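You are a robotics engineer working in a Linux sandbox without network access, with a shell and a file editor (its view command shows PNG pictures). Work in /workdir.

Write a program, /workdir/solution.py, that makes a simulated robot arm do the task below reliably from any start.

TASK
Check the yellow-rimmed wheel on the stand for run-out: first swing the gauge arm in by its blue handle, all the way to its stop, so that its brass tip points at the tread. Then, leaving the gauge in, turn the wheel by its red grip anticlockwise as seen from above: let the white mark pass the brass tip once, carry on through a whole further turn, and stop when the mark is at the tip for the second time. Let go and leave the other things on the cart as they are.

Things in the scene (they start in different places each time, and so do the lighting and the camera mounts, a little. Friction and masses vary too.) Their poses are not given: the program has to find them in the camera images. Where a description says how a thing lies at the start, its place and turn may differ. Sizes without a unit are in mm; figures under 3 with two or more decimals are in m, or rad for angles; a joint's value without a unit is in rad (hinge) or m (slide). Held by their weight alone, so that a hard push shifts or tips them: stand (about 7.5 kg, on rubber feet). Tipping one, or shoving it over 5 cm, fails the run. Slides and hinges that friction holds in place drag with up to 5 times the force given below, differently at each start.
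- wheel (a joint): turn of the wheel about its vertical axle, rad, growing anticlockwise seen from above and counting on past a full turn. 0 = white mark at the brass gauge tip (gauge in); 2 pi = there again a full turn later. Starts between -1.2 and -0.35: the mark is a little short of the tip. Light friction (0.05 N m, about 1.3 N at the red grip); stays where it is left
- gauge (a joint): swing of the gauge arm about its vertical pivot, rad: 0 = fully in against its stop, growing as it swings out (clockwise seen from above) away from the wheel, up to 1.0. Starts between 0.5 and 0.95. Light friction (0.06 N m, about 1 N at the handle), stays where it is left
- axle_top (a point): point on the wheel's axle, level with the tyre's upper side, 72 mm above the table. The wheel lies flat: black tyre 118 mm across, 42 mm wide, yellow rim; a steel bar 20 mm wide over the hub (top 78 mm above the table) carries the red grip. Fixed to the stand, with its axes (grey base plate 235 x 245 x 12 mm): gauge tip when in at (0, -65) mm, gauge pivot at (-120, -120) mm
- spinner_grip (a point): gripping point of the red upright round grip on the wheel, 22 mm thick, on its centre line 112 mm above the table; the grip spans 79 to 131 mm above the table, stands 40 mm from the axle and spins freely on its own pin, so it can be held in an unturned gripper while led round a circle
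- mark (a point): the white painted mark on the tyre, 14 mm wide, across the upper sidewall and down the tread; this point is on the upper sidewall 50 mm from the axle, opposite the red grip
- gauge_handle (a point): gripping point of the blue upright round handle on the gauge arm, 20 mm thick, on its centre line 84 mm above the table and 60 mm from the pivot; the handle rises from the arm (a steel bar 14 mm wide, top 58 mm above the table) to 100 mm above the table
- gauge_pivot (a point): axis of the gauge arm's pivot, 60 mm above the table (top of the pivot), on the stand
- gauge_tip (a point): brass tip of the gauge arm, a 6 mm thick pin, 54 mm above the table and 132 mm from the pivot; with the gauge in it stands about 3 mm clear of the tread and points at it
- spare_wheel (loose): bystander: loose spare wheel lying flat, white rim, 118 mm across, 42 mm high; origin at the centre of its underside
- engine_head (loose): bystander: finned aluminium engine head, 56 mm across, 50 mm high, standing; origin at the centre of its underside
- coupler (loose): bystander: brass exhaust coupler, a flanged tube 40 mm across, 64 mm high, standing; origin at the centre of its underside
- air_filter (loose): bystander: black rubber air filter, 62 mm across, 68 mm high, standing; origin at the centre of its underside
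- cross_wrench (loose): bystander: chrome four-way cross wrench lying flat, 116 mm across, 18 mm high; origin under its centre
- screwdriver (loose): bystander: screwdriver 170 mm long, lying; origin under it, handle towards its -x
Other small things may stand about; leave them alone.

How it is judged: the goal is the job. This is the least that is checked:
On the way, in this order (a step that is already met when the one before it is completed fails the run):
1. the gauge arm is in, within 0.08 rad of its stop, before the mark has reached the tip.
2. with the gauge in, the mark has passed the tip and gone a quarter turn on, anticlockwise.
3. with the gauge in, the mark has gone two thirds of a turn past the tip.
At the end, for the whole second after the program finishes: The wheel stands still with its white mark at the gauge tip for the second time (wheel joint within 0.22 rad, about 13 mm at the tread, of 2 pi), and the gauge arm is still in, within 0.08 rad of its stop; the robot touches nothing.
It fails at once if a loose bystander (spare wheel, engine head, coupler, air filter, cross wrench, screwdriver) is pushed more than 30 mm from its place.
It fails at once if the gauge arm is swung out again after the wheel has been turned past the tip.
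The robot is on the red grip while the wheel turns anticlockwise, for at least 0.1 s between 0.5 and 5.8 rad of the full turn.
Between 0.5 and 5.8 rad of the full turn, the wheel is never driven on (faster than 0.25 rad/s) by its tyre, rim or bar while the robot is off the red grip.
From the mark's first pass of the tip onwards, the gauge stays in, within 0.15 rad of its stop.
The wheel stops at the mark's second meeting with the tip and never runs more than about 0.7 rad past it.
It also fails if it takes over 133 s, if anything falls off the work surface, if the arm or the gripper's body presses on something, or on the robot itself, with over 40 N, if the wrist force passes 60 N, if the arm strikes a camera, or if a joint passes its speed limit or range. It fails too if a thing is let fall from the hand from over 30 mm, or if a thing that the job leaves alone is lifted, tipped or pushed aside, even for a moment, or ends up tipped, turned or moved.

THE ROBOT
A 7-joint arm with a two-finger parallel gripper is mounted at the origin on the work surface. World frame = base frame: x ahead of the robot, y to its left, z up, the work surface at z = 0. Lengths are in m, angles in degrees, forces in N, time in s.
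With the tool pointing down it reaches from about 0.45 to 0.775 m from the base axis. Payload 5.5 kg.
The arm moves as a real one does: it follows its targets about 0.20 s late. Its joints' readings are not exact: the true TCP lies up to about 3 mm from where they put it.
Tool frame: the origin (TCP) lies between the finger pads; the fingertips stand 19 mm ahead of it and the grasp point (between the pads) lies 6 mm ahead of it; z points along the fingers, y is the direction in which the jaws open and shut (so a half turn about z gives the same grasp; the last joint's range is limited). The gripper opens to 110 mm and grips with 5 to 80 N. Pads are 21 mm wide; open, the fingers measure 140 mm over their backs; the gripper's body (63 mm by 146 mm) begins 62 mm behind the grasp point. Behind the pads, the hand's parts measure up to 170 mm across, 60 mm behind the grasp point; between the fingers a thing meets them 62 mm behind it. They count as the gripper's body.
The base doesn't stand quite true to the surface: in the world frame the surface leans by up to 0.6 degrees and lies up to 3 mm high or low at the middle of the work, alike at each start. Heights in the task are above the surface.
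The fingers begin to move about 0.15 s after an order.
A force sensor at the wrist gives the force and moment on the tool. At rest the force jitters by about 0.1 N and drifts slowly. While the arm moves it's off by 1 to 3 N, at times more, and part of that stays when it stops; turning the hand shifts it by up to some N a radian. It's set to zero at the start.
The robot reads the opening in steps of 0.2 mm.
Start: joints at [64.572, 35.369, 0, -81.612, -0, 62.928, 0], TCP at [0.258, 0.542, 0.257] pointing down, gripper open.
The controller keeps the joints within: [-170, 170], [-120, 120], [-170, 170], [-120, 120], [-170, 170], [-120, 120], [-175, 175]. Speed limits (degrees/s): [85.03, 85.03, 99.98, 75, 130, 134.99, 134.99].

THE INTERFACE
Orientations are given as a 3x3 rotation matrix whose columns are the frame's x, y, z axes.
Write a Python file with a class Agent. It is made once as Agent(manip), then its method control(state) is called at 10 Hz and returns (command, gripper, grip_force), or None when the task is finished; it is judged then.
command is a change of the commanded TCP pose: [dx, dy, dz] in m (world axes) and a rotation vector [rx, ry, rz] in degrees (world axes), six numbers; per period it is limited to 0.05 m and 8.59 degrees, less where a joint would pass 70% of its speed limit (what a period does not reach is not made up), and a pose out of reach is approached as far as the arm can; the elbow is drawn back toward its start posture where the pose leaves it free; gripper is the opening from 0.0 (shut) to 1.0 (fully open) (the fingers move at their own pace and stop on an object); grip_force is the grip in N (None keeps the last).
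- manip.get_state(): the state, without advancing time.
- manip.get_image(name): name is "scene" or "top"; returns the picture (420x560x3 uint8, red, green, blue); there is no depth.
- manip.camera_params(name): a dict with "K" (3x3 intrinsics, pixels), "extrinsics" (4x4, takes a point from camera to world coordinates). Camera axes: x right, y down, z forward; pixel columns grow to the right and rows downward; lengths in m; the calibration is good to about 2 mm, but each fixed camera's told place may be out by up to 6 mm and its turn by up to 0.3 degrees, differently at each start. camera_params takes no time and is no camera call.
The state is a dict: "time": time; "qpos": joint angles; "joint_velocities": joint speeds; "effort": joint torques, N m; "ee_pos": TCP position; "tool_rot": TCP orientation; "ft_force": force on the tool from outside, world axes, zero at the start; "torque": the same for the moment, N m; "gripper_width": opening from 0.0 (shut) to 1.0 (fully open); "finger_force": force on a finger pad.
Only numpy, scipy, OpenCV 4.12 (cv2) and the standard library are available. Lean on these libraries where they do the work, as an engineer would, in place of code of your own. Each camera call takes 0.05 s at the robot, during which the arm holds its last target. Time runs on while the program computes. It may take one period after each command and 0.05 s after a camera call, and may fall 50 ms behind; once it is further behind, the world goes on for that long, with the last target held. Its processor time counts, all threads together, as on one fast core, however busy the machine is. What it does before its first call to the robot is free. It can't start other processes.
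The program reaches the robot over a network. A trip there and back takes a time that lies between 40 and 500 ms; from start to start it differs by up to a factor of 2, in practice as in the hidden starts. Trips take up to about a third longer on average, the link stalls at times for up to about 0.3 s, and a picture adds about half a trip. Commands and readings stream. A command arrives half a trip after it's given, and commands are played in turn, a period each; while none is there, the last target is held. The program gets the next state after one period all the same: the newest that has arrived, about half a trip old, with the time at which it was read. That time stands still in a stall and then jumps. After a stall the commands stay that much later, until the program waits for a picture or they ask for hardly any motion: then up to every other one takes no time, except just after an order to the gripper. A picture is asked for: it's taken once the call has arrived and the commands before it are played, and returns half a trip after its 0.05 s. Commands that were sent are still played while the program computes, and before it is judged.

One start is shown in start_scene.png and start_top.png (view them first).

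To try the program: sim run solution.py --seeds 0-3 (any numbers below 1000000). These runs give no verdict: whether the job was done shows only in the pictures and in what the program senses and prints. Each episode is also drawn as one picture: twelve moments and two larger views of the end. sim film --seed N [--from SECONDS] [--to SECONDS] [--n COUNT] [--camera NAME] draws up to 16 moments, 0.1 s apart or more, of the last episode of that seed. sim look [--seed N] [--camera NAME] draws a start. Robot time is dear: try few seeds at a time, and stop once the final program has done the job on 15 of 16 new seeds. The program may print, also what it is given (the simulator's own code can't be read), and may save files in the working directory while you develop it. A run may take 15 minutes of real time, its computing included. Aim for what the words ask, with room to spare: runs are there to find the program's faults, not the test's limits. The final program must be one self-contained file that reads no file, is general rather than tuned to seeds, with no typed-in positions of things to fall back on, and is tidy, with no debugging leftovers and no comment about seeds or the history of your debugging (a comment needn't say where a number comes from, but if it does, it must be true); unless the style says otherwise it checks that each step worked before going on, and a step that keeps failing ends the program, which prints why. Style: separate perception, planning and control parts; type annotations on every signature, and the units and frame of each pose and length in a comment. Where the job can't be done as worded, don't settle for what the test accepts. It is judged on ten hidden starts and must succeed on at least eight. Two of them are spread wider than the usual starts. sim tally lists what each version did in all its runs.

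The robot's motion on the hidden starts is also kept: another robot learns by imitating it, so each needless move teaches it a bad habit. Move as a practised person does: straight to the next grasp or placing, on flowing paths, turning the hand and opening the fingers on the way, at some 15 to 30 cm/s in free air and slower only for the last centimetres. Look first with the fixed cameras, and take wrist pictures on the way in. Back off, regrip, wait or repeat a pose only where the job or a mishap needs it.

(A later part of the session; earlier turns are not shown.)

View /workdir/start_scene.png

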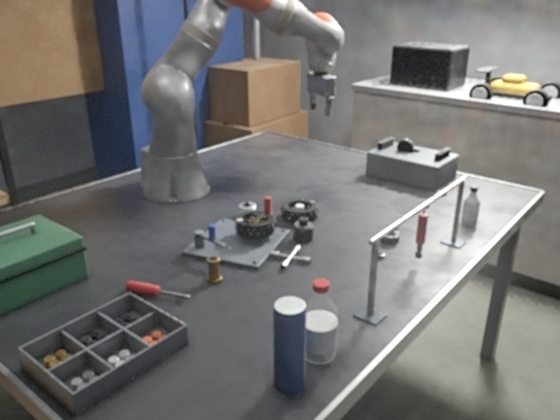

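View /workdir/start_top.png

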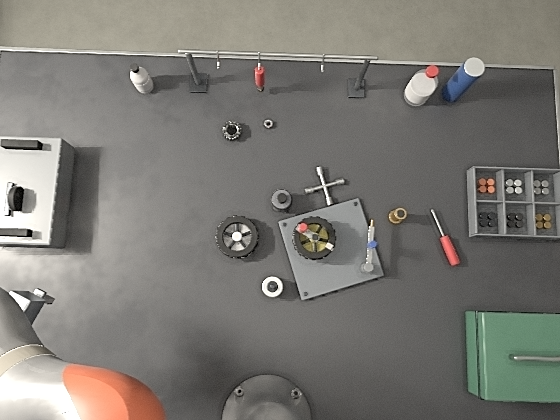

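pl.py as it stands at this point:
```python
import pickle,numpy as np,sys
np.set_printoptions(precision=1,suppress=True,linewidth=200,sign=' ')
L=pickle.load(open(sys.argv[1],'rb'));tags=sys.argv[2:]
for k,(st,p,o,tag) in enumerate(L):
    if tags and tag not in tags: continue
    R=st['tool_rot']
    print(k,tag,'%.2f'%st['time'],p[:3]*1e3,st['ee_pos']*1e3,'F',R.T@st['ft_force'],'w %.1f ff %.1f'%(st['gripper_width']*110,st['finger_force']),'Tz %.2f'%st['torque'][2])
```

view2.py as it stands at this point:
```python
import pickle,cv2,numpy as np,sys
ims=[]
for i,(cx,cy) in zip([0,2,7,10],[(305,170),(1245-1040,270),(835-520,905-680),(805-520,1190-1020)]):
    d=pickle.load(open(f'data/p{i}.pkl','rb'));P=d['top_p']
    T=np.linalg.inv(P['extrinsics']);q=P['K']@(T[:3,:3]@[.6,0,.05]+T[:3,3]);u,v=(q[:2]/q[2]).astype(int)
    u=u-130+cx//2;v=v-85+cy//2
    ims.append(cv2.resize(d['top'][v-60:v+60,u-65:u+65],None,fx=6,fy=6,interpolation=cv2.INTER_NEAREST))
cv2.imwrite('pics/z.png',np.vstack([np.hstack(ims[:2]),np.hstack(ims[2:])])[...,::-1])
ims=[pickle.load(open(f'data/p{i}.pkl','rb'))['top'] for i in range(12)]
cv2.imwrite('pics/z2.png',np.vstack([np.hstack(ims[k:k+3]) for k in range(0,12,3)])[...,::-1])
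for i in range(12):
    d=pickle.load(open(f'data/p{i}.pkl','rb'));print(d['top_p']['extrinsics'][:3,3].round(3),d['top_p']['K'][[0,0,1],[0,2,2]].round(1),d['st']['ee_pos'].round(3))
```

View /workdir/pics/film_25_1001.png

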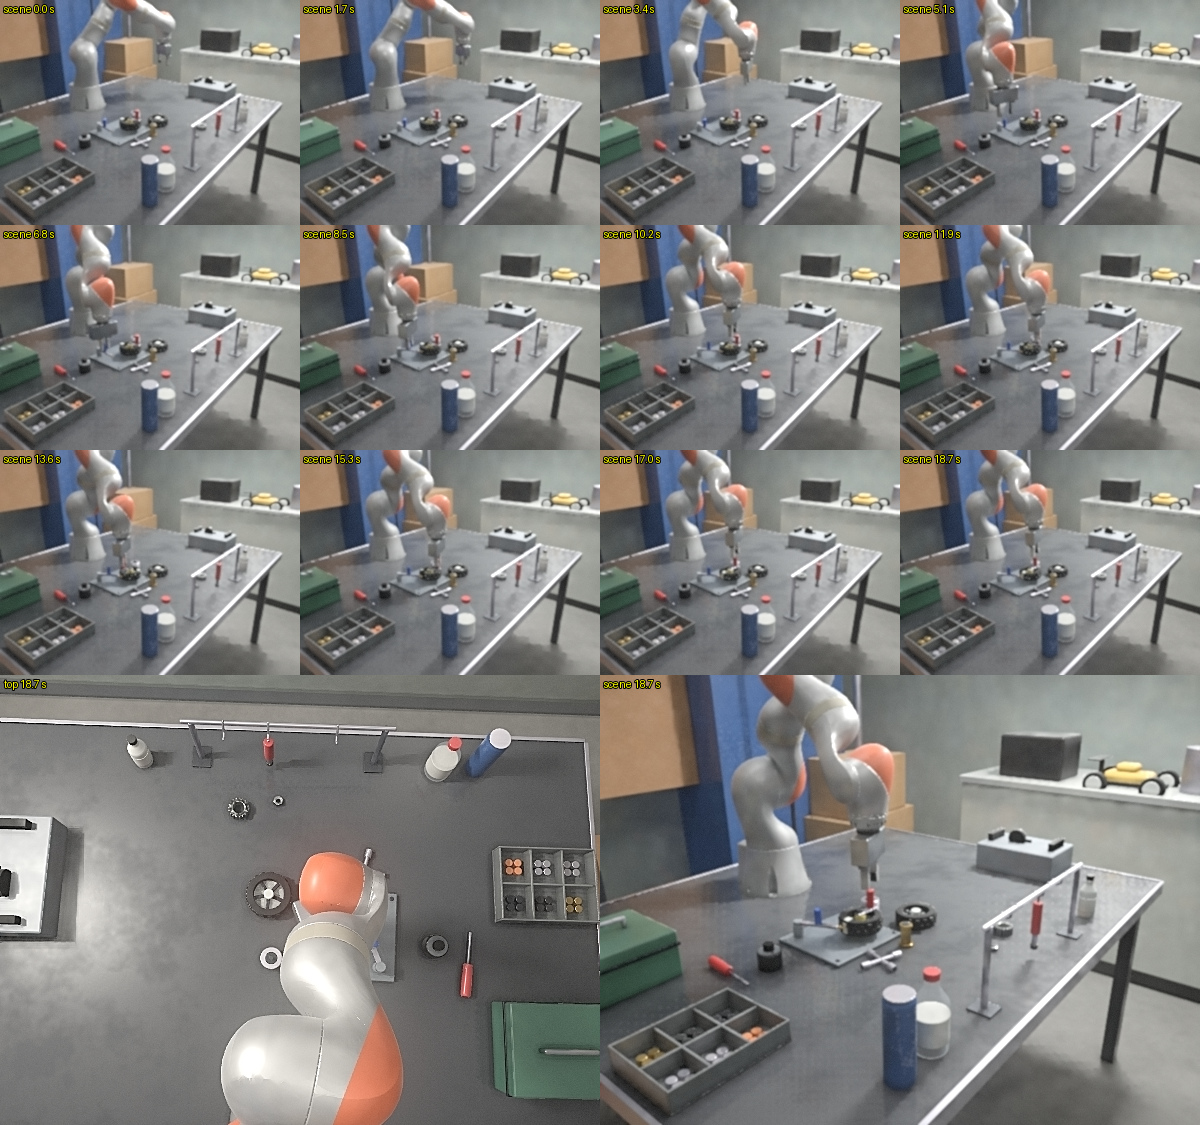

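```bash
cd /workdir; sim run solution.py --seeds 1004-1015 | grep -v drawn; sim tally | tail -3
python3 - <<'E'
import cv2,glob,numpy as np
ims=[]
for s in range(1000,1016):
    im=cv2.imread(sorted(glob.glob(f'pics/film_*_{s}.png'))[-1])
    z=cv2.resize(im[855:985,775:955],None,fx=2.5,fy=2.5,interpolation=cv2.INTER_CUBIC)
    cv2.putText(z,str(s),(5,20),0,.7,(0,255,255),2);ims.append(z)
cv2.imwrite('pics/z.png',np.vstack([np.hstack(ims[k:k+4]) for k in range(0,16,4)]))
E
```

View /workdir/pics/z.png

```text
seed 1004: ran (17.7 s, 0.06 s of it while the program computed)
  peaks (forces smoothed over 0.04 s; joint_speed as a share of its limit): {'wrist_N': 20.15, 'joint_speed': 0.5}
  printed:
    gauge in: stop felt -0.6 mm from where it was seen
    done: gauge in, wheel at 6.28 rad
seed 1005: ran (17.32 s, 0.06 s of it while the program computed)
  peaks (forces smoothed over 0.04 s; joint_speed as a share of its limit): {'wrist_N': 23.74, 'joint_speed': 0.49}
  printed:
    gauge in: stop felt -1.3 mm from where it was seen
    done: gauge in, wheel at 6.28 rad
seed 1006: ran (17.52 s, 0.06 s of it while the program computed)
  peaks (forces smoothed over 0.04 s; joint_speed as a share of its limit): {'wrist_N': 24.31, 'joint_speed': 0.44}
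  printed:
    gauge in: stop felt -1.9 mm from where it was seen
    done: gauge in, wheel at 6.28 rad
seed 1007: ran (16.96 s, 0.06 s of it while the program computed)
  peaks (forces smoothed over 0.04 s; joint_speed as a share of its limit): {'wrist_N': 23.29, 'joint_speed': 0.36}
  printed:
    gauge in: stop felt -2.6 mm from where it was seen
    done: gauge in, wheel at 6.28 rad
seed 1008: ran (17.09 s, 0.07 s of it while the program computed)
  peaks (forces smoothed over 0.04 s; joint_speed as a share of its limit): {'wrist_N': 23.97, 'joint_speed': 0.4}
  printed:
    gauge in: stop felt -3.2 mm from where it was seen
    done: gauge in, wheel at 6.28 rad
seed 1009: ran (17.56 s, 0.06 s of it while the program computed)
  peaks (forces smoothed over 0.04 s; joint_speed as a share of its limit): {'wrist_N': 22.62, 'joint_speed': 0.36}
  printed:
    gauge in: stop felt -0.9 mm from where it was seen
    done: gauge in, wheel at 6.28 rad
seed 1010: ran (16.67 s, 0.07 s of it while the program computed)
  peaks (forces smoothed over 0.04 s; joint_speed as a share of its limit): {'wrist_N': 19.12, 'joint_speed': 0.36}
  printed:
    gauge in: stop felt -0.0 mm from where it was seen
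    done: gauge in, wheel at 6.28 rad
seed 1011: ran (17.26 s, 0.06 s of it while the program computed)
  peaks (forces smoothed over 0.04 s; joint_speed as a share of its limit): {'wrist_N': 20.1, 'joint_speed': 0.5}
  printed:
    gauge in: stop felt -0.8 mm from where it was seen
    done: gauge in, wheel at 6.28 rad
seed 1012: ran (17.32 s, 0.06 s of it while the program computed)
  peaks (forces smoothed over 0.04 s; joint_speed as a share of its limit): {'wrist_N': 18.35, 'joint_speed': 0.35}
  printed:
    gauge in: stop felt +0.6 mm from where it was seen
    done: gauge in, wheel at 6.28 rad
seed 1013: ran (18.31 s, 0.07 s of it while the program computed)
  peaks (forces smoothed over 0.04 s; joint_speed as a share of its limit): {'wrist_N': 19.45, 'joint_speed': 0.49}
  printed:
    gauge in: stop felt +0.3 mm from where it was seen
    done: gauge in, wheel at 6.28 rad
seed 1014: ran (27.29 s, 0.11 s of it while the program computed)
  peaks (forces smoothed over 0.04 s; joint_speed as a share of its limit): {'wrist_N': 22.65, 'joint_speed': 0.32}
  printed:
    gauge in: stop felt -0.1 mm from where it was seen
    attempt 1 failed: lost the red grip
    done: gauge in, wheel at 6.28 rad
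seed 1015: ran (17.27 s, 0.07 s of it while the program computed)
  peaks (forces smoothed over 0.04 s; joint_speed as a share of its limit): {'wrist_N': 21.53, 'joint_speed': 0.51}
  printed:
    gauge in: stop felt -1.0 mm from where it was seen
    done: gauge in, wheel at 6.28 rad
12 run
version 6, dev.py: 1 runs, on seeds 148; peak wrist force 25 N, highest fall 0 mm, largest shift of a thing to be left alone 0 mm
version 7, dev.py: 1 runs, on seeds 5; peak wrist force 18 N, highest fall 0 mm, largest shift of a thing to be left alone 0 mm
version 8, solution.py as it stands: 16 runs, on seeds 1000-1015; peak wrist force 24 N, highest fall 0 mm, largest shift of a thing to be left alone 0 mm
```

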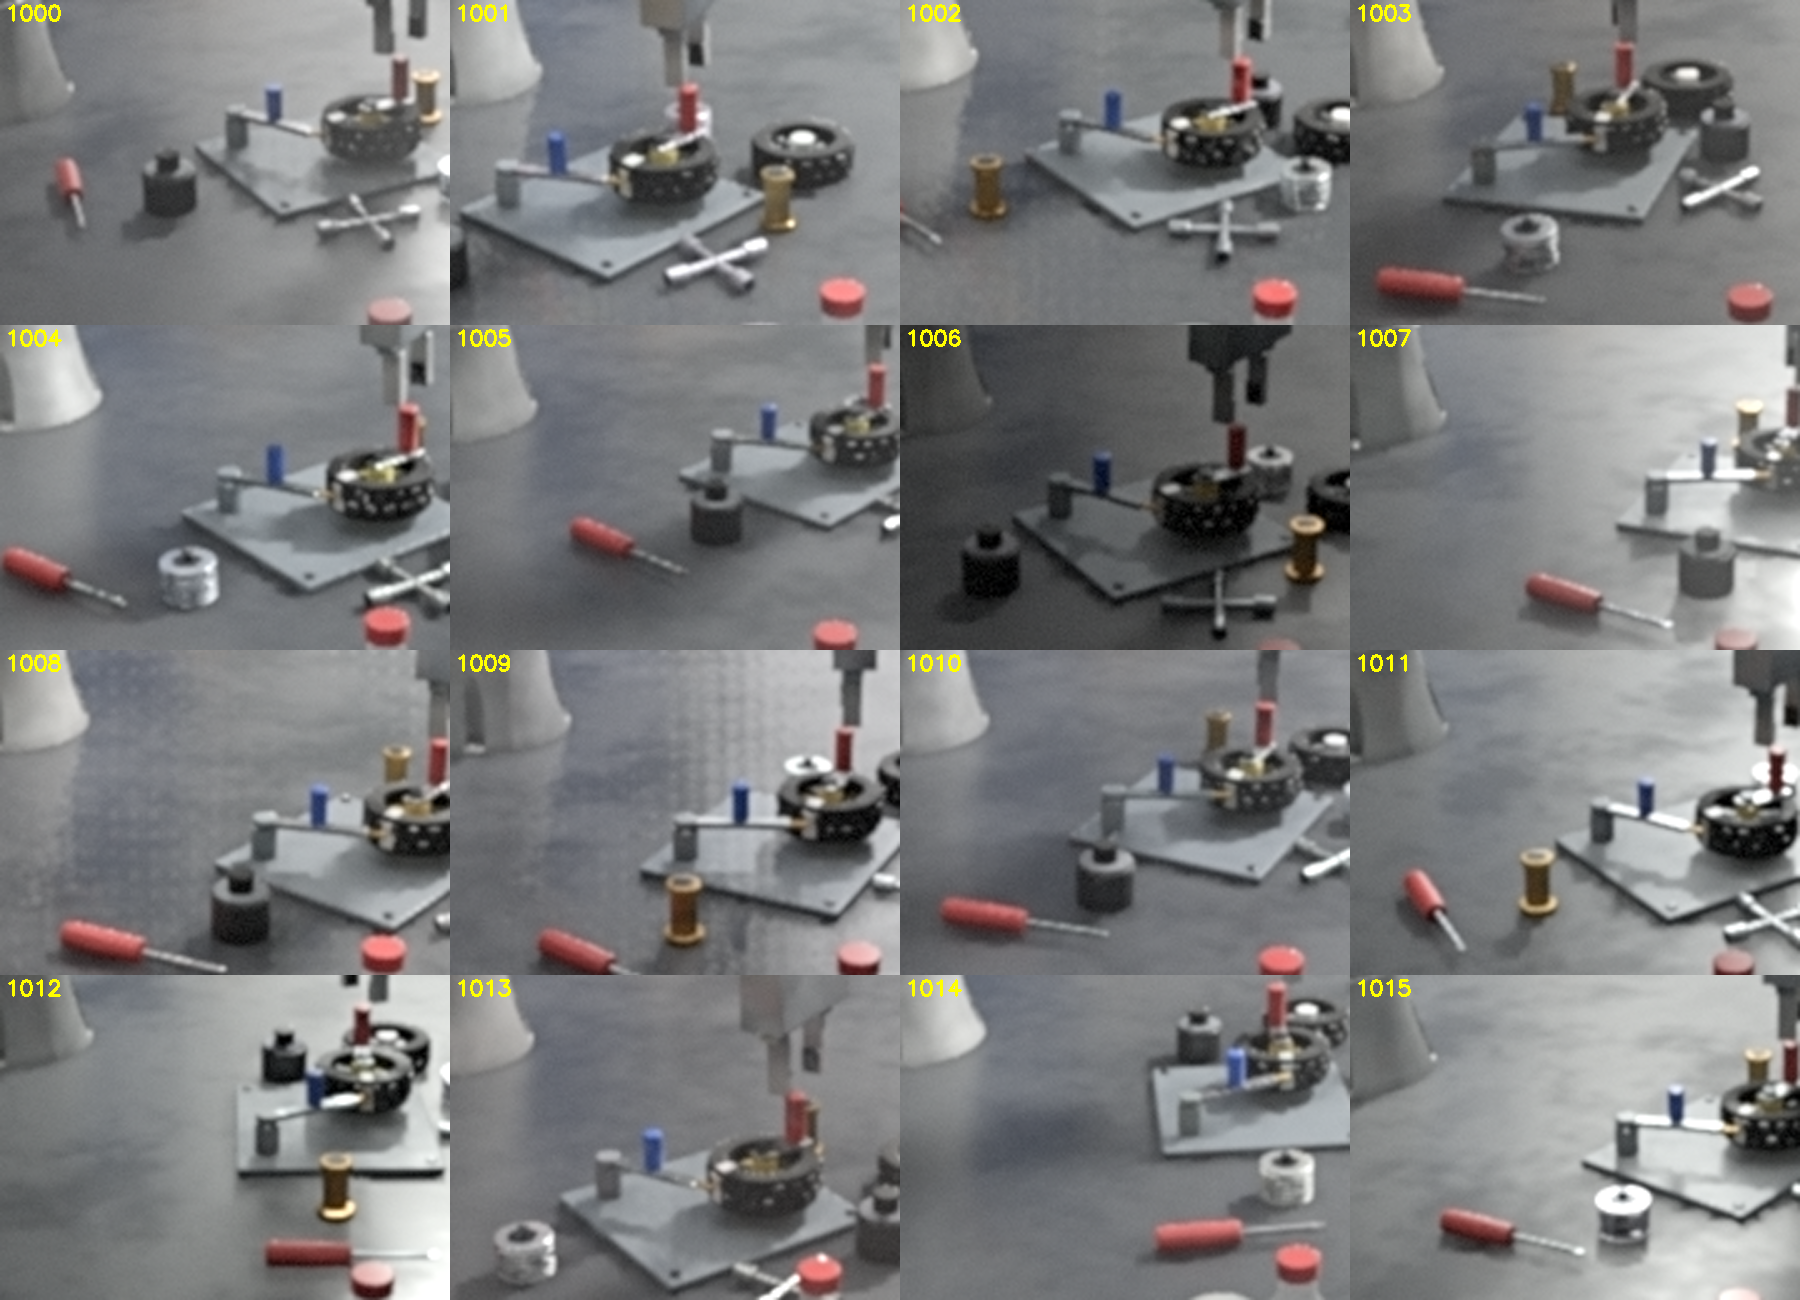

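```bash
cd /workdir; cat > devtail2.py <<'E'

import pickle
LOG=[]
_Agent=Agent;_J=Job
class Job(_J):
    def look(s):
        im=s.manip.get_image('top');P=s.manip.camera_params('top');pickle.dump({'top':im,'top_p':P},open('/workdir/data/p99.pkl','wb'))
        s.stand=locate_stand(TopView(im,P));print(s.stand,camera_offset(TopView(im,P)))
    def withdraw(s):
        pickle.dump(LOG,open('/workdir/data/logx.pkl','wb'));raise StepFailed('x');yield
class Agent(_Agent):
    def control(s,st):
        r=_Agent.control(s,st);LOG.append((st,s.arm.pose[:3],s.arm.opening,'c' if s.arm.opening==0 else 'o'))
        if r is None: pickle.dump(LOG,open('/workdir/data/logx.pkl','wb'))
        return r
E
cat solution.py devtail2.py > dev.py; sim run dev.py --seeds 1014; python3 pl.py data/logx.pkl | sed -n '30,150p'
```

```text
seed 1014: ran (15.73 s, 0.06 s of it while the program computed)
  peaks (forces smoothed over 0.04 s; joint_speed as a share of its limit): {'wrist_N': 22.65, 'joint_speed': 0.32}
  printed:
    Stand(axle=array([0.55716852, 0.13859913]), yaw=0.7342097671845187, wheel=-0.776086089409661, gauge=0.6176915302871061) [-0.001375  0.003   ]
    gauge in: stop felt -0.1 mm from where it was seen
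    attempt 1 failed: lost the red grip
    attempt 2 failed: x
    attempt 3 failed: x
    giving up after 3 attempts
seed 1014 drawn, picture: /workdir/pics/film_38_1014.png
1 run
29 o 3.42 [ 599.8    0.3  112.3] [ 531.8  109.8  185.9] F [ 0.1  0.3  0.2] w 55.9 ff 0.0 Tz 0.00
30 o 3.50 [ 599.8    0.3  102.5] [ 541.9   93.9  183.3] F [-0.3 -0.4  0.5] w 55.9 ff 0.0 Tz -0.00
31 o 3.62 [ 599.8    0.3   95.2] [ 557.5   69.1  179.3] F [ 0.3  0.3  0.8] w 55.9 ff 0.0 Tz 0.00
32 o 3.71 [ 599.8    0.3   89.7] [ 569.8   49.8  175.4] F [ 0.5  0.3 -0.2] w 55.9 ff 0.0 Tz 0.00
33 o 3.81 [ 599.8    0.3   87. ] [ 582.1   30.3  167.8] F [-0. -1. -1.] w 55.9 ff 0.0 Tz -0.00
34 o 3.87 [ 599.8    0.3   87. ] [ 587.9   20.8  160.9] F [-0.1 -2.5 -0. ] w 55.9 ff 0.0 Tz 0.00
35 o 3.94 [ 599.8    0.3   87. ] [ 593.2   11.9  150.3] F [ 0.  -2.  -0.6] w 55.9 ff 0.0 Tz 0.01
36 c 4.12 [ 599.8    0.3   87. ] [ 598.5    2.7  125.9] F [-0.8 -1.3  0.3] w 55.9 ff 0.0 Tz 0.00
37 c 4.22 [ 599.8    0.3   87. ] [ 599.3    1.2  114.9] F [ 0.2 -0.4  0.4] w 55.9 ff 0.0 Tz 0.00
38 c 4.33 [ 599.8    0.3   87. ] [ 599.6    0.6  105.5] F [-0.3 -0.  -0.2] w 55.9 ff 0.0 Tz 0.00
39 c 4.42 [ 599.8    0.3   87. ] [ 599.7    0.4   99.8] F [ 0.1  0.   0.6] w 55.9 ff 0.0 Tz -0.00
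40 c 4.52 [ 599.8    0.3   87. ] [ 599.7    0.3   95.9] F [ 0.1 -0.1  0.2] w 55.9 ff 0.0 Tz 0.00
41 c 4.62 [ 599.8    0.3   87. ] [ 599.7    0.3   94.1] F [-0.1  0.2  0.2] w 55.9 ff 0.0 Tz 0.01
42 c 4.72 [ 599.8    0.3   87. ] [ 599.7    0.3   93.4] F [ 0.1  0.3  0.2] w 55.9 ff 0.0 Tz 0.00
43 c 4.81 [ 599.8    0.3   87. ] [ 599.7    0.3   93.2] F [ 0.3  0.2  0.1] w 36.2 ff 0.0 Tz 0.01
44 c 4.90 [ 599.2    1.1   87. ] [ 599.9    0.2   93.1] F [-1.5 -1.5 -0. ] w 19.8 ff 8.0 Tz 0.08
45 c 5.00 [ 597.6    3.5   87. ] [ 599.9    0.2   93.1] F [-1.3 -1.4 -0.7] w 19.8 ff 8.0 Tz 0.09
46 c 5.12 [ 594.7    7.3   87. ] [ 599.9    0.2   93.1] F [-1.3 -1.2 -1. ] w 19.8 ff 8.0 Tz 0.09
47 c 5.17 [ 590.3   12.2   87. ] [ 599.9    0.2   93.1] F [-1.  -1.4 -1. ] w 19.8 ff 8.0 Tz 0.09
48 c 5.28 [ 585.1   16.6   87. ] [ 599.9    0.2   93.1] F [-1.2 -1.3 -0.9] w 19.8 ff 8.0 Tz 0.08
49 c 5.40 [ 580.6   19.8   87. ] [ 599.9    0.2   93.1] F [-1.  -1.2 -1.1] w 19.8 ff 8.0 Tz 0.09
50 c 5.51 [ 577.4   21.7   87. ] [ 599.9    0.3   93.1] F [-1.2 -3.4 -0.6] w 19.8 ff 8.0 Tz 0.06
51 c 5.62 [ 575.2   22.8   87. ] [ 599.4    1.    93.1] F [-1.3 -4.8 -0.2] w 19.8 ff 8.0 Tz -0.02
52 c 5.66 [ 573.7   23.6   87. ] [ 599.1    1.5   93.1] F [-1.2 -4.8 -0.7] w 19.8 ff 8.0 Tz -0.03
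53 c 5.82 [ 572.3   24.2   87. ] [ 595.7    5.8   93. ] F [-0.7 -3.  -1.3] w 19.8 ff 8.0 Tz -0.11
54 c 5.92 [ 571.    24.8   87. ] [ 592.1    9.7   93. ] F [ 0.5 -2.6 -2.6] w 19.8 ff 8.0 Tz -0.13
55 c 5.99 [ 569.7   25.3   87. ] [ 588.8   12.8   93. ] F [ 1.4 -2.4 -2.7] w 19.8 ff 8.0 Tz -0.12
56 c 6.11 [ 569.    25.6   87. ] [ 583.7   16.9   93. ] F [ 2.  -3.1 -1.9] w 19.8 ff 8.0 Tz -0.13
57 c 6.22 [ 568.5   25.8   87. ] [ 579.7   19.6   93. ] F [ 4.2 -2.8 -1.8] w 19.8 ff 8.0 Tz -0.11
58 c 6.33 [ 568.1   26.    87. ] [ 576.8   21.3   93. ] F [ 5.7 -2.6 -1.4] w 19.8 ff 8.0 Tz -0.11
59 c 6.41 [ 567.8   26.1   87. ] [ 575.1   22.2   93. ] F [ 6.6 -2.2 -1.3] w 19.8 ff 8.0 Tz -0.09
60 c 6.49 [ 567.4   26.3   87. ] [ 573.7   22.9   93. ] F [ 6.6 -2.5 -1.5] w 19.8 ff 8.0 Tz -0.09
61 c 6.59 [ 567.1   26.4   87. ] [ 572.4   23.6   93.1] F [  7.4 -10.8   0.7] w 19.8 ff 8.0 Tz -0.02
62 c 6.68 [ 566.7   26.6   87. ] [ 571.8   23.8   93.2] F [  7.4 -16.1   6. ] w 20.4 ff 8.0 Tz -0.03
63 o 6.80 [ 566.7   26.6   87. ] [ 570.6   24.2   93.1] F [  7.8 -15.7   5.6] w 23.1 ff 8.0 Tz -0.04
64 o 6.88 [ 566.7   26.6   87. ] [ 569.9   24.5   93.1] F [  7.9 -16.    5.7] w 24.4 ff 8.0 Tz -0.04
65 o 7.01 [ 566.7   26.6   89.7] [ 569.3   24.8   93.1] F [  7.8 -16.1   5.8] w 25.8 ff 8.0 Tz -0.05
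66 o 7.08 [ 566.7   26.6   97.9] [ 569.    24.9   93.1] F [  8.3 -16.1   5.7] w 26.6 ff 8.0 Tz -0.06
67 o 7.14 [ 566.7   26.6  111.6] [ 568.7   25.    93.1] F [  7.9 -15.9   5.8] w 27.1 ff 8.0 Tz -0.05
68 o 7.14 [ 566.6   27.8  130.6] [ 568.7   25.    93.1] F [  7.9 -15.9   5.8] w 27.1 ff 8.0 Tz -0.05
69 o 7.37 [ 566.1   38.7  151.6] [ 567.9   25.4   93.1] F [  8.  -16.    5.7] w 28.9 ff 8.0 Tz -0.06
70 o 7.47 [ 564.9   61.1  161.3] [ 567.2   25.9   93.1] F [-0.2  0.8  0. ] w 36.0 ff 0.0 Tz -0.01
71 o 7.60 [ 563.7   85.8  162. ] [ 566.7   26.6   93. ] F [-0.  -0.   0.1] w 54.4 ff 0.0 Tz -0.00
72 o 7.69 [ 562.4  110.6  162. ] [ 566.7   26.6   93.8] F [ 0.   0.   1.2] w 55.7 ff 0.0 Tz 0.00
73 o 7.77 [ 561.2  135.4  162. ] [ 566.6   26.6   95.9] F [-0.  -0.2  0.8] w 55.9 ff 0.0 Tz -0.00
74 o 7.85 [ 560.1  156.7  157.9] [ 566.6   26.6  100.7] F [ 0.1  0.1  0.8] w 55.9 ff 0.0 Tz 0.00
75 o 7.94 [ 559.4  169.9  148.1] [ 566.7   26.7  109.9] F [ 0.3 -0.   0.7] w 55.9 ff 0.0 Tz -0.00
76 o 8.11 [ 559.1  175.7  137.1] [ 566.8   31.4  136.1] F [ 0.9 -0.8 -0.1] w 55.9 ff 0.0 Tz -0.00
77 o 8.18 [ 559.   177.8  128. ] [ 566.6   38.3  146.9] F [ 1.4 -1.2 -1.2] w 55.9 ff 0.0 Tz -0.00
78 o 8.30 [ 559.   178.5  120.9] [ 565.8   60.   160.3] F [ 1.4 -0.8 -1. ] w 55.9 ff 0.0 Tz -0.00
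79 o 8.42 [ 559.   178.5  115.6] [ 564.5   85.9  165.4] F [ 0.3 -0.4 -0.2] w 55.9 ff 0.0 Tz 0.01
80 o 8.50 [ 559.   178.5  113. ] [ 563.5  105.6  166.8] F [-0.5  0.4 -0. ] w 55.9 ff 0.0 Tz -0.01
81 o 8.62 [ 559.   178.5  113. ] [ 562.1  132.5  165.8] F [-1.4  0.2 -1.3] w 55.9 ff 0.0 Tz -0.00
82 o 8.68 [ 559.   178.5  113. ] [ 561.4  145.8  163. ] F [-2.7 -0.1 -0.1] w 55.9 ff 0.0 Tz -0.00
83 c 8.78 [ 559.   178.5  113. ] [ 560.4  160.8  155.8] F [-1.9  0.6 -0.5] w 55.9 ff 0.0 Tz -0.00
84 c 8.88 [ 559.   178.5  113. ] [ 559.7  169.4  147.6] F [-1.9 -0.3 -0.6] w 55.9 ff 0.0 Tz -0.01
85 c 9.02 [ 559.   178.5  113. ] [ 559.2  175.7  135.5] F [-0.9 -0.2  0.9] w 55.9 ff 0.0 Tz -0.00
86 c 9.10 [ 559.   178.5  113. ] [ 559.1  177.2  129.6] F [-0.3  0.4  1.3] w 55.9 ff 0.0 Tz -0.00
87 c 9.19 [ 559.   178.5  113. ] [ 559.   178.   124.6] F [-0.4 -0.3  0.5] w 55.9 ff 0.0 Tz -0.01
88 c 9.32 [ 559.   178.5  113. ] [ 558.9  178.3  120.7] F [-0.  -0.1  0.1] w 55.9 ff 0.0 Tz 0.01
89 c 9.42 [ 559.   178.5  113. ] [ 558.9  178.4  119.7] F [ 0.3 -0.2  0.4] w 55.9 ff 0.0 Tz -0.01
90 c 9.51 [ 559.   178.5  113. ] [ 559.   178.5  119.3] F [-0.1 -0.1  0.2] w 53.1 ff 0.0 Tz 0.01
91 c 9.60 [ 559.   178.5  113. ] [ 559.   178.5  119.1] F [ 0.4  0.5 -0.7] w 23.8 ff 1.6 Tz 0.01
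92 c 9.68 [ 557.9  178.6  113. ] [ 559.1  178.4  119.2] F [ 1.6 -1.4 -3.2] w 21.8 ff 10.0 Tz 0.00
93 c 9.80 [ 555.1  178.8  113. ] [ 559.1  178.4  119.1] F [ 1.6 -1.4 -3.7] w 21.8 ff 10.0 Tz 0.01
94 c 9.88 [ 550.2  178.5  113. ] [ 559.1  178.4  119.1] F [ 1.7 -1.2 -3.9] w 21.8 ff 10.0 Tz -0.00
95 c 9.97 [ 543.5  176.9  113. ] [ 559.1  178.4  119.1] F [ 1.8 -1.3 -4.1] w 21.8 ff 10.0 Tz 0.01
96 c 10.11 [ 536.3  173.5  113. ] [ 559.1  178.4  119.1] F [ 1.8 -1.3 -4.2] w 21.8 ff 10.0 Tz 0.01
97 c 10.19 [ 529.9  168.7  113. ] [ 559.1  178.4  119.1] F [ 1.7 -1.3 -4.1] w 21.8 ff 10.0 Tz 0.00
98 c 10.32 [ 524.5  162.8  113. ] [ 559.1  178.4  119.1] F [ 1.5 -1.7 -3.9] w 21.8 ff 10.0 Tz 0.01
99 c 10.42 [ 520.4  155.9  113. ] [ 558.8  178.4  119.2] F [ 0.1 -6.5 -1.8] w 21.5 ff 10.0 Tz 0.03
100 c 10.47 [ 517.7  148.4  113. ] [ 558.3  178.4  119.2] F [-0.1 -7.1 -0.4] w 21.5 ff 10.0 Tz 0.03
101 c 10.59 [ 516.6  140.5  113. ] [ 555.4  178.3  119.2] F [ 0.6 -8.4 -0.6] w 21.5 ff 10.0 Tz 0.03
102 c 10.72 [ 517.   132.5  113. ] [ 549.9  177.6  119.2] F [ 0.1 -9.7 -0.3] w 21.5 ff 10.0 Tz 0.03
103 c 10.81 [ 518.9  124.8  113. ] [ 544.5  175.9  119.2] F [-0.9 -8.8 -0.2] w 21.5 ff 10.0 Tz 0.03
104 c 10.89 [ 522.4  117.5  113. ] [ 539.2  173.4  119.2] F [-1.2 -9.7 -0.5] w 21.5 ff 10.0 Tz 0.03
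105 c 11.03 [ 527.1  111.1  113. ] [ 531.2  167.7  119.3] F [-4.3 -8.1 -1.3] w 21.5 ff 10.0 Tz 0.04
106 c 11.11 [ 533.1  105.8  113. ] [ 526.9  163.   119.3] F [-5.8 -7.8 -0.6] w 21.5 ff 10.0 Tz 0.03
107 c 11.22 [ 539.9  101.7  113. ] [ 522.2  155.4  119.3] F [-7.2 -5.4 -1.6] w 21.5 ff 10.0 Tz 0.03
108 c 11.30 [ 547.5   99.   113. ] [ 520.1  150.   119.3] F [-7.8 -3.5 -3. ] w 21.8 ff 10.0 Tz 0.02
109 c 11.38 [ 555.4   97.8  113. ] [ 518.7  143.8  119.3] F [-7.6 -1.3 -3.9] w 21.8 ff 10.0 Tz 0.01
110 c 11.51 [ 563.4   98.2  113. ] [ 518.6  134.2  119.3] F [-7.1  0.5 -5.9] w 21.8 ff 10.0 Tz 0.00
111 c 11.61 [ 571.1  100.2  113. ] [ 520.1  126.6  119.3] F [-6.2  3.  -7.7] w 21.8 ff 10.0 Tz -0.01
112 c 11.70 [ 578.3  103.6  113. ] [ 522.7  120.1  119.3] F [-4.9  5.3 -8.6] w 21.8 ff 10.0 Tz -0.02
113 c 11.76 [ 584.8  108.4  113. ] [ 525.   116.2  119.2] F [-3.3  6.1 -9.6] w 21.8 ff 10.0 Tz -0.03
114 c 11.90 [ 590.1  114.4  113. ] [ 532.3  108.   119.2] F [  0.5   7.3 -11.7] w 21.8 ff 10.0 Tz -0.03
115 c 12.00 [ 594.2  121.2  113. ] [ 538.7  103.6  119.2] F [  4.    7.2 -11.6] w 21.8 ff 10.0 Tz -0.03
116 c 12.11 [ 596.9  128.8  113. ] [ 546.5  100.3  119.1] F [  6.3   5.6 -11.5] w 21.8 ff 10.0 Tz -0.02
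117 c 12.22 [ 598.   136.7  113. ] [ 554.8   98.7  119.1] F [  8.8   4.3 -10.8] w 21.8 ff 10.0 Tz -0.02
118 c 12.31 [ 597.6  144.7  113. ] [ 562.    98.7  119.1] F [10.6  1.4 -9.3] w 21.8 ff 10.0 Tz -0.00
119 c 12.42 [ 595.6  152.4  113. ] [ 570.3  100.5  119.1] F [11.3 -1.  -7.1] w 21.8 ff 10.0 Tz 0.01
120 c 12.47 [ 592.2  159.6  113. ] [ 574.6  102.1  119.1] F [10.7 -2.8 -5.9] w 21.8 ff 10.0 Tz 0.02
121 c 12.60 [ 587.4  166.   113. ] [ 582.9  107.2  119.1] F [10.8 -6.5 -4.2] w 21.5 ff 10.0 Tz 0.03
122 c 12.71 [ 581.4  171.4  113. ] [ 589.   113.2  119.1] F [ 9.4 -9.1 -1.2] w 21.5 ff 10.0 Tz 0.04
123 c 12.82 [ 574.6  175.5  113. ] [ 593.6  120.4  119.1] F [  7.6 -11.8   0.9] w 21.8 ff 10.0 Tz 0.05
124 c 12.93 [ 567.   178.1  113. ] [ 596.7  128.4  119.2] F [  5.  -14.4   2.6] w 21.8 ff 10.0 Tz 0.07
125 c 12.98 [ 559.1  179.3  113. ] [ 597.8  133.   119.3] F [  0.7 -20.7   4.7] w 22.0 ff 10.0 Tz 0.14
126 o 13.12 [ 559.1  179.3  113. ] [ 597.4  144.8  119.3] F [ 0.2  0.2  0. ] w 9.5 ff 0.0 Tz -0.00
127 o 13.22 [ 559.1  179.3  113. ] [ 594.5  152.3  119. ] F [-1.1 -0.2  0.3] w 1.1 ff 0.0 Tz 0.00
128 o 13.32 [ 559.1  179.3  115.7] [ 591.3  158.8  118.9] F [-0.8  0.6 -0.5] w 0.4 ff 0.0 Tz -0.00
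129 o 13.43 [ 559.1  179.3  123.9] [ 586.4  165.6  119. ] F [-0.3 -0.1 -0.3] w 0.4 ff 0.0 Tz -0.00
130 o 13.52 [ 559.1  179.3  137.5] [ 581.1  170.3  119. ] F [-0.6 -0.1  0.1] w 0.4 ff 0.0 Tz -0.00
131 o 13.60 [ 559.1  179.3  151.1] [ 575.6  173.8  119. ] F [-0.3 -0.   0.1] w 0.4 ff 0.0 Tz -0.00
132 o 13.66 [ 559.1  179.3  159.3] [ 571.4  175.7  119. ] F [ 0.5  0.8 -0.4] w 0.4 ff 0.0 Tz 0.00
133 o 13.76 [ 559.1  179.3  162. ] [ 565.   177.8  119. ] F [-0.2  1.  -0.4] w 0.4 ff 0.0 Tz -0.00
134 o 13.88 [ 559.1  179.3  162. ] [ 561.2  178.8  119. ] F [-0.1  0.5 -0.3] w 23.3 ff 0.0 Tz -0.00
```

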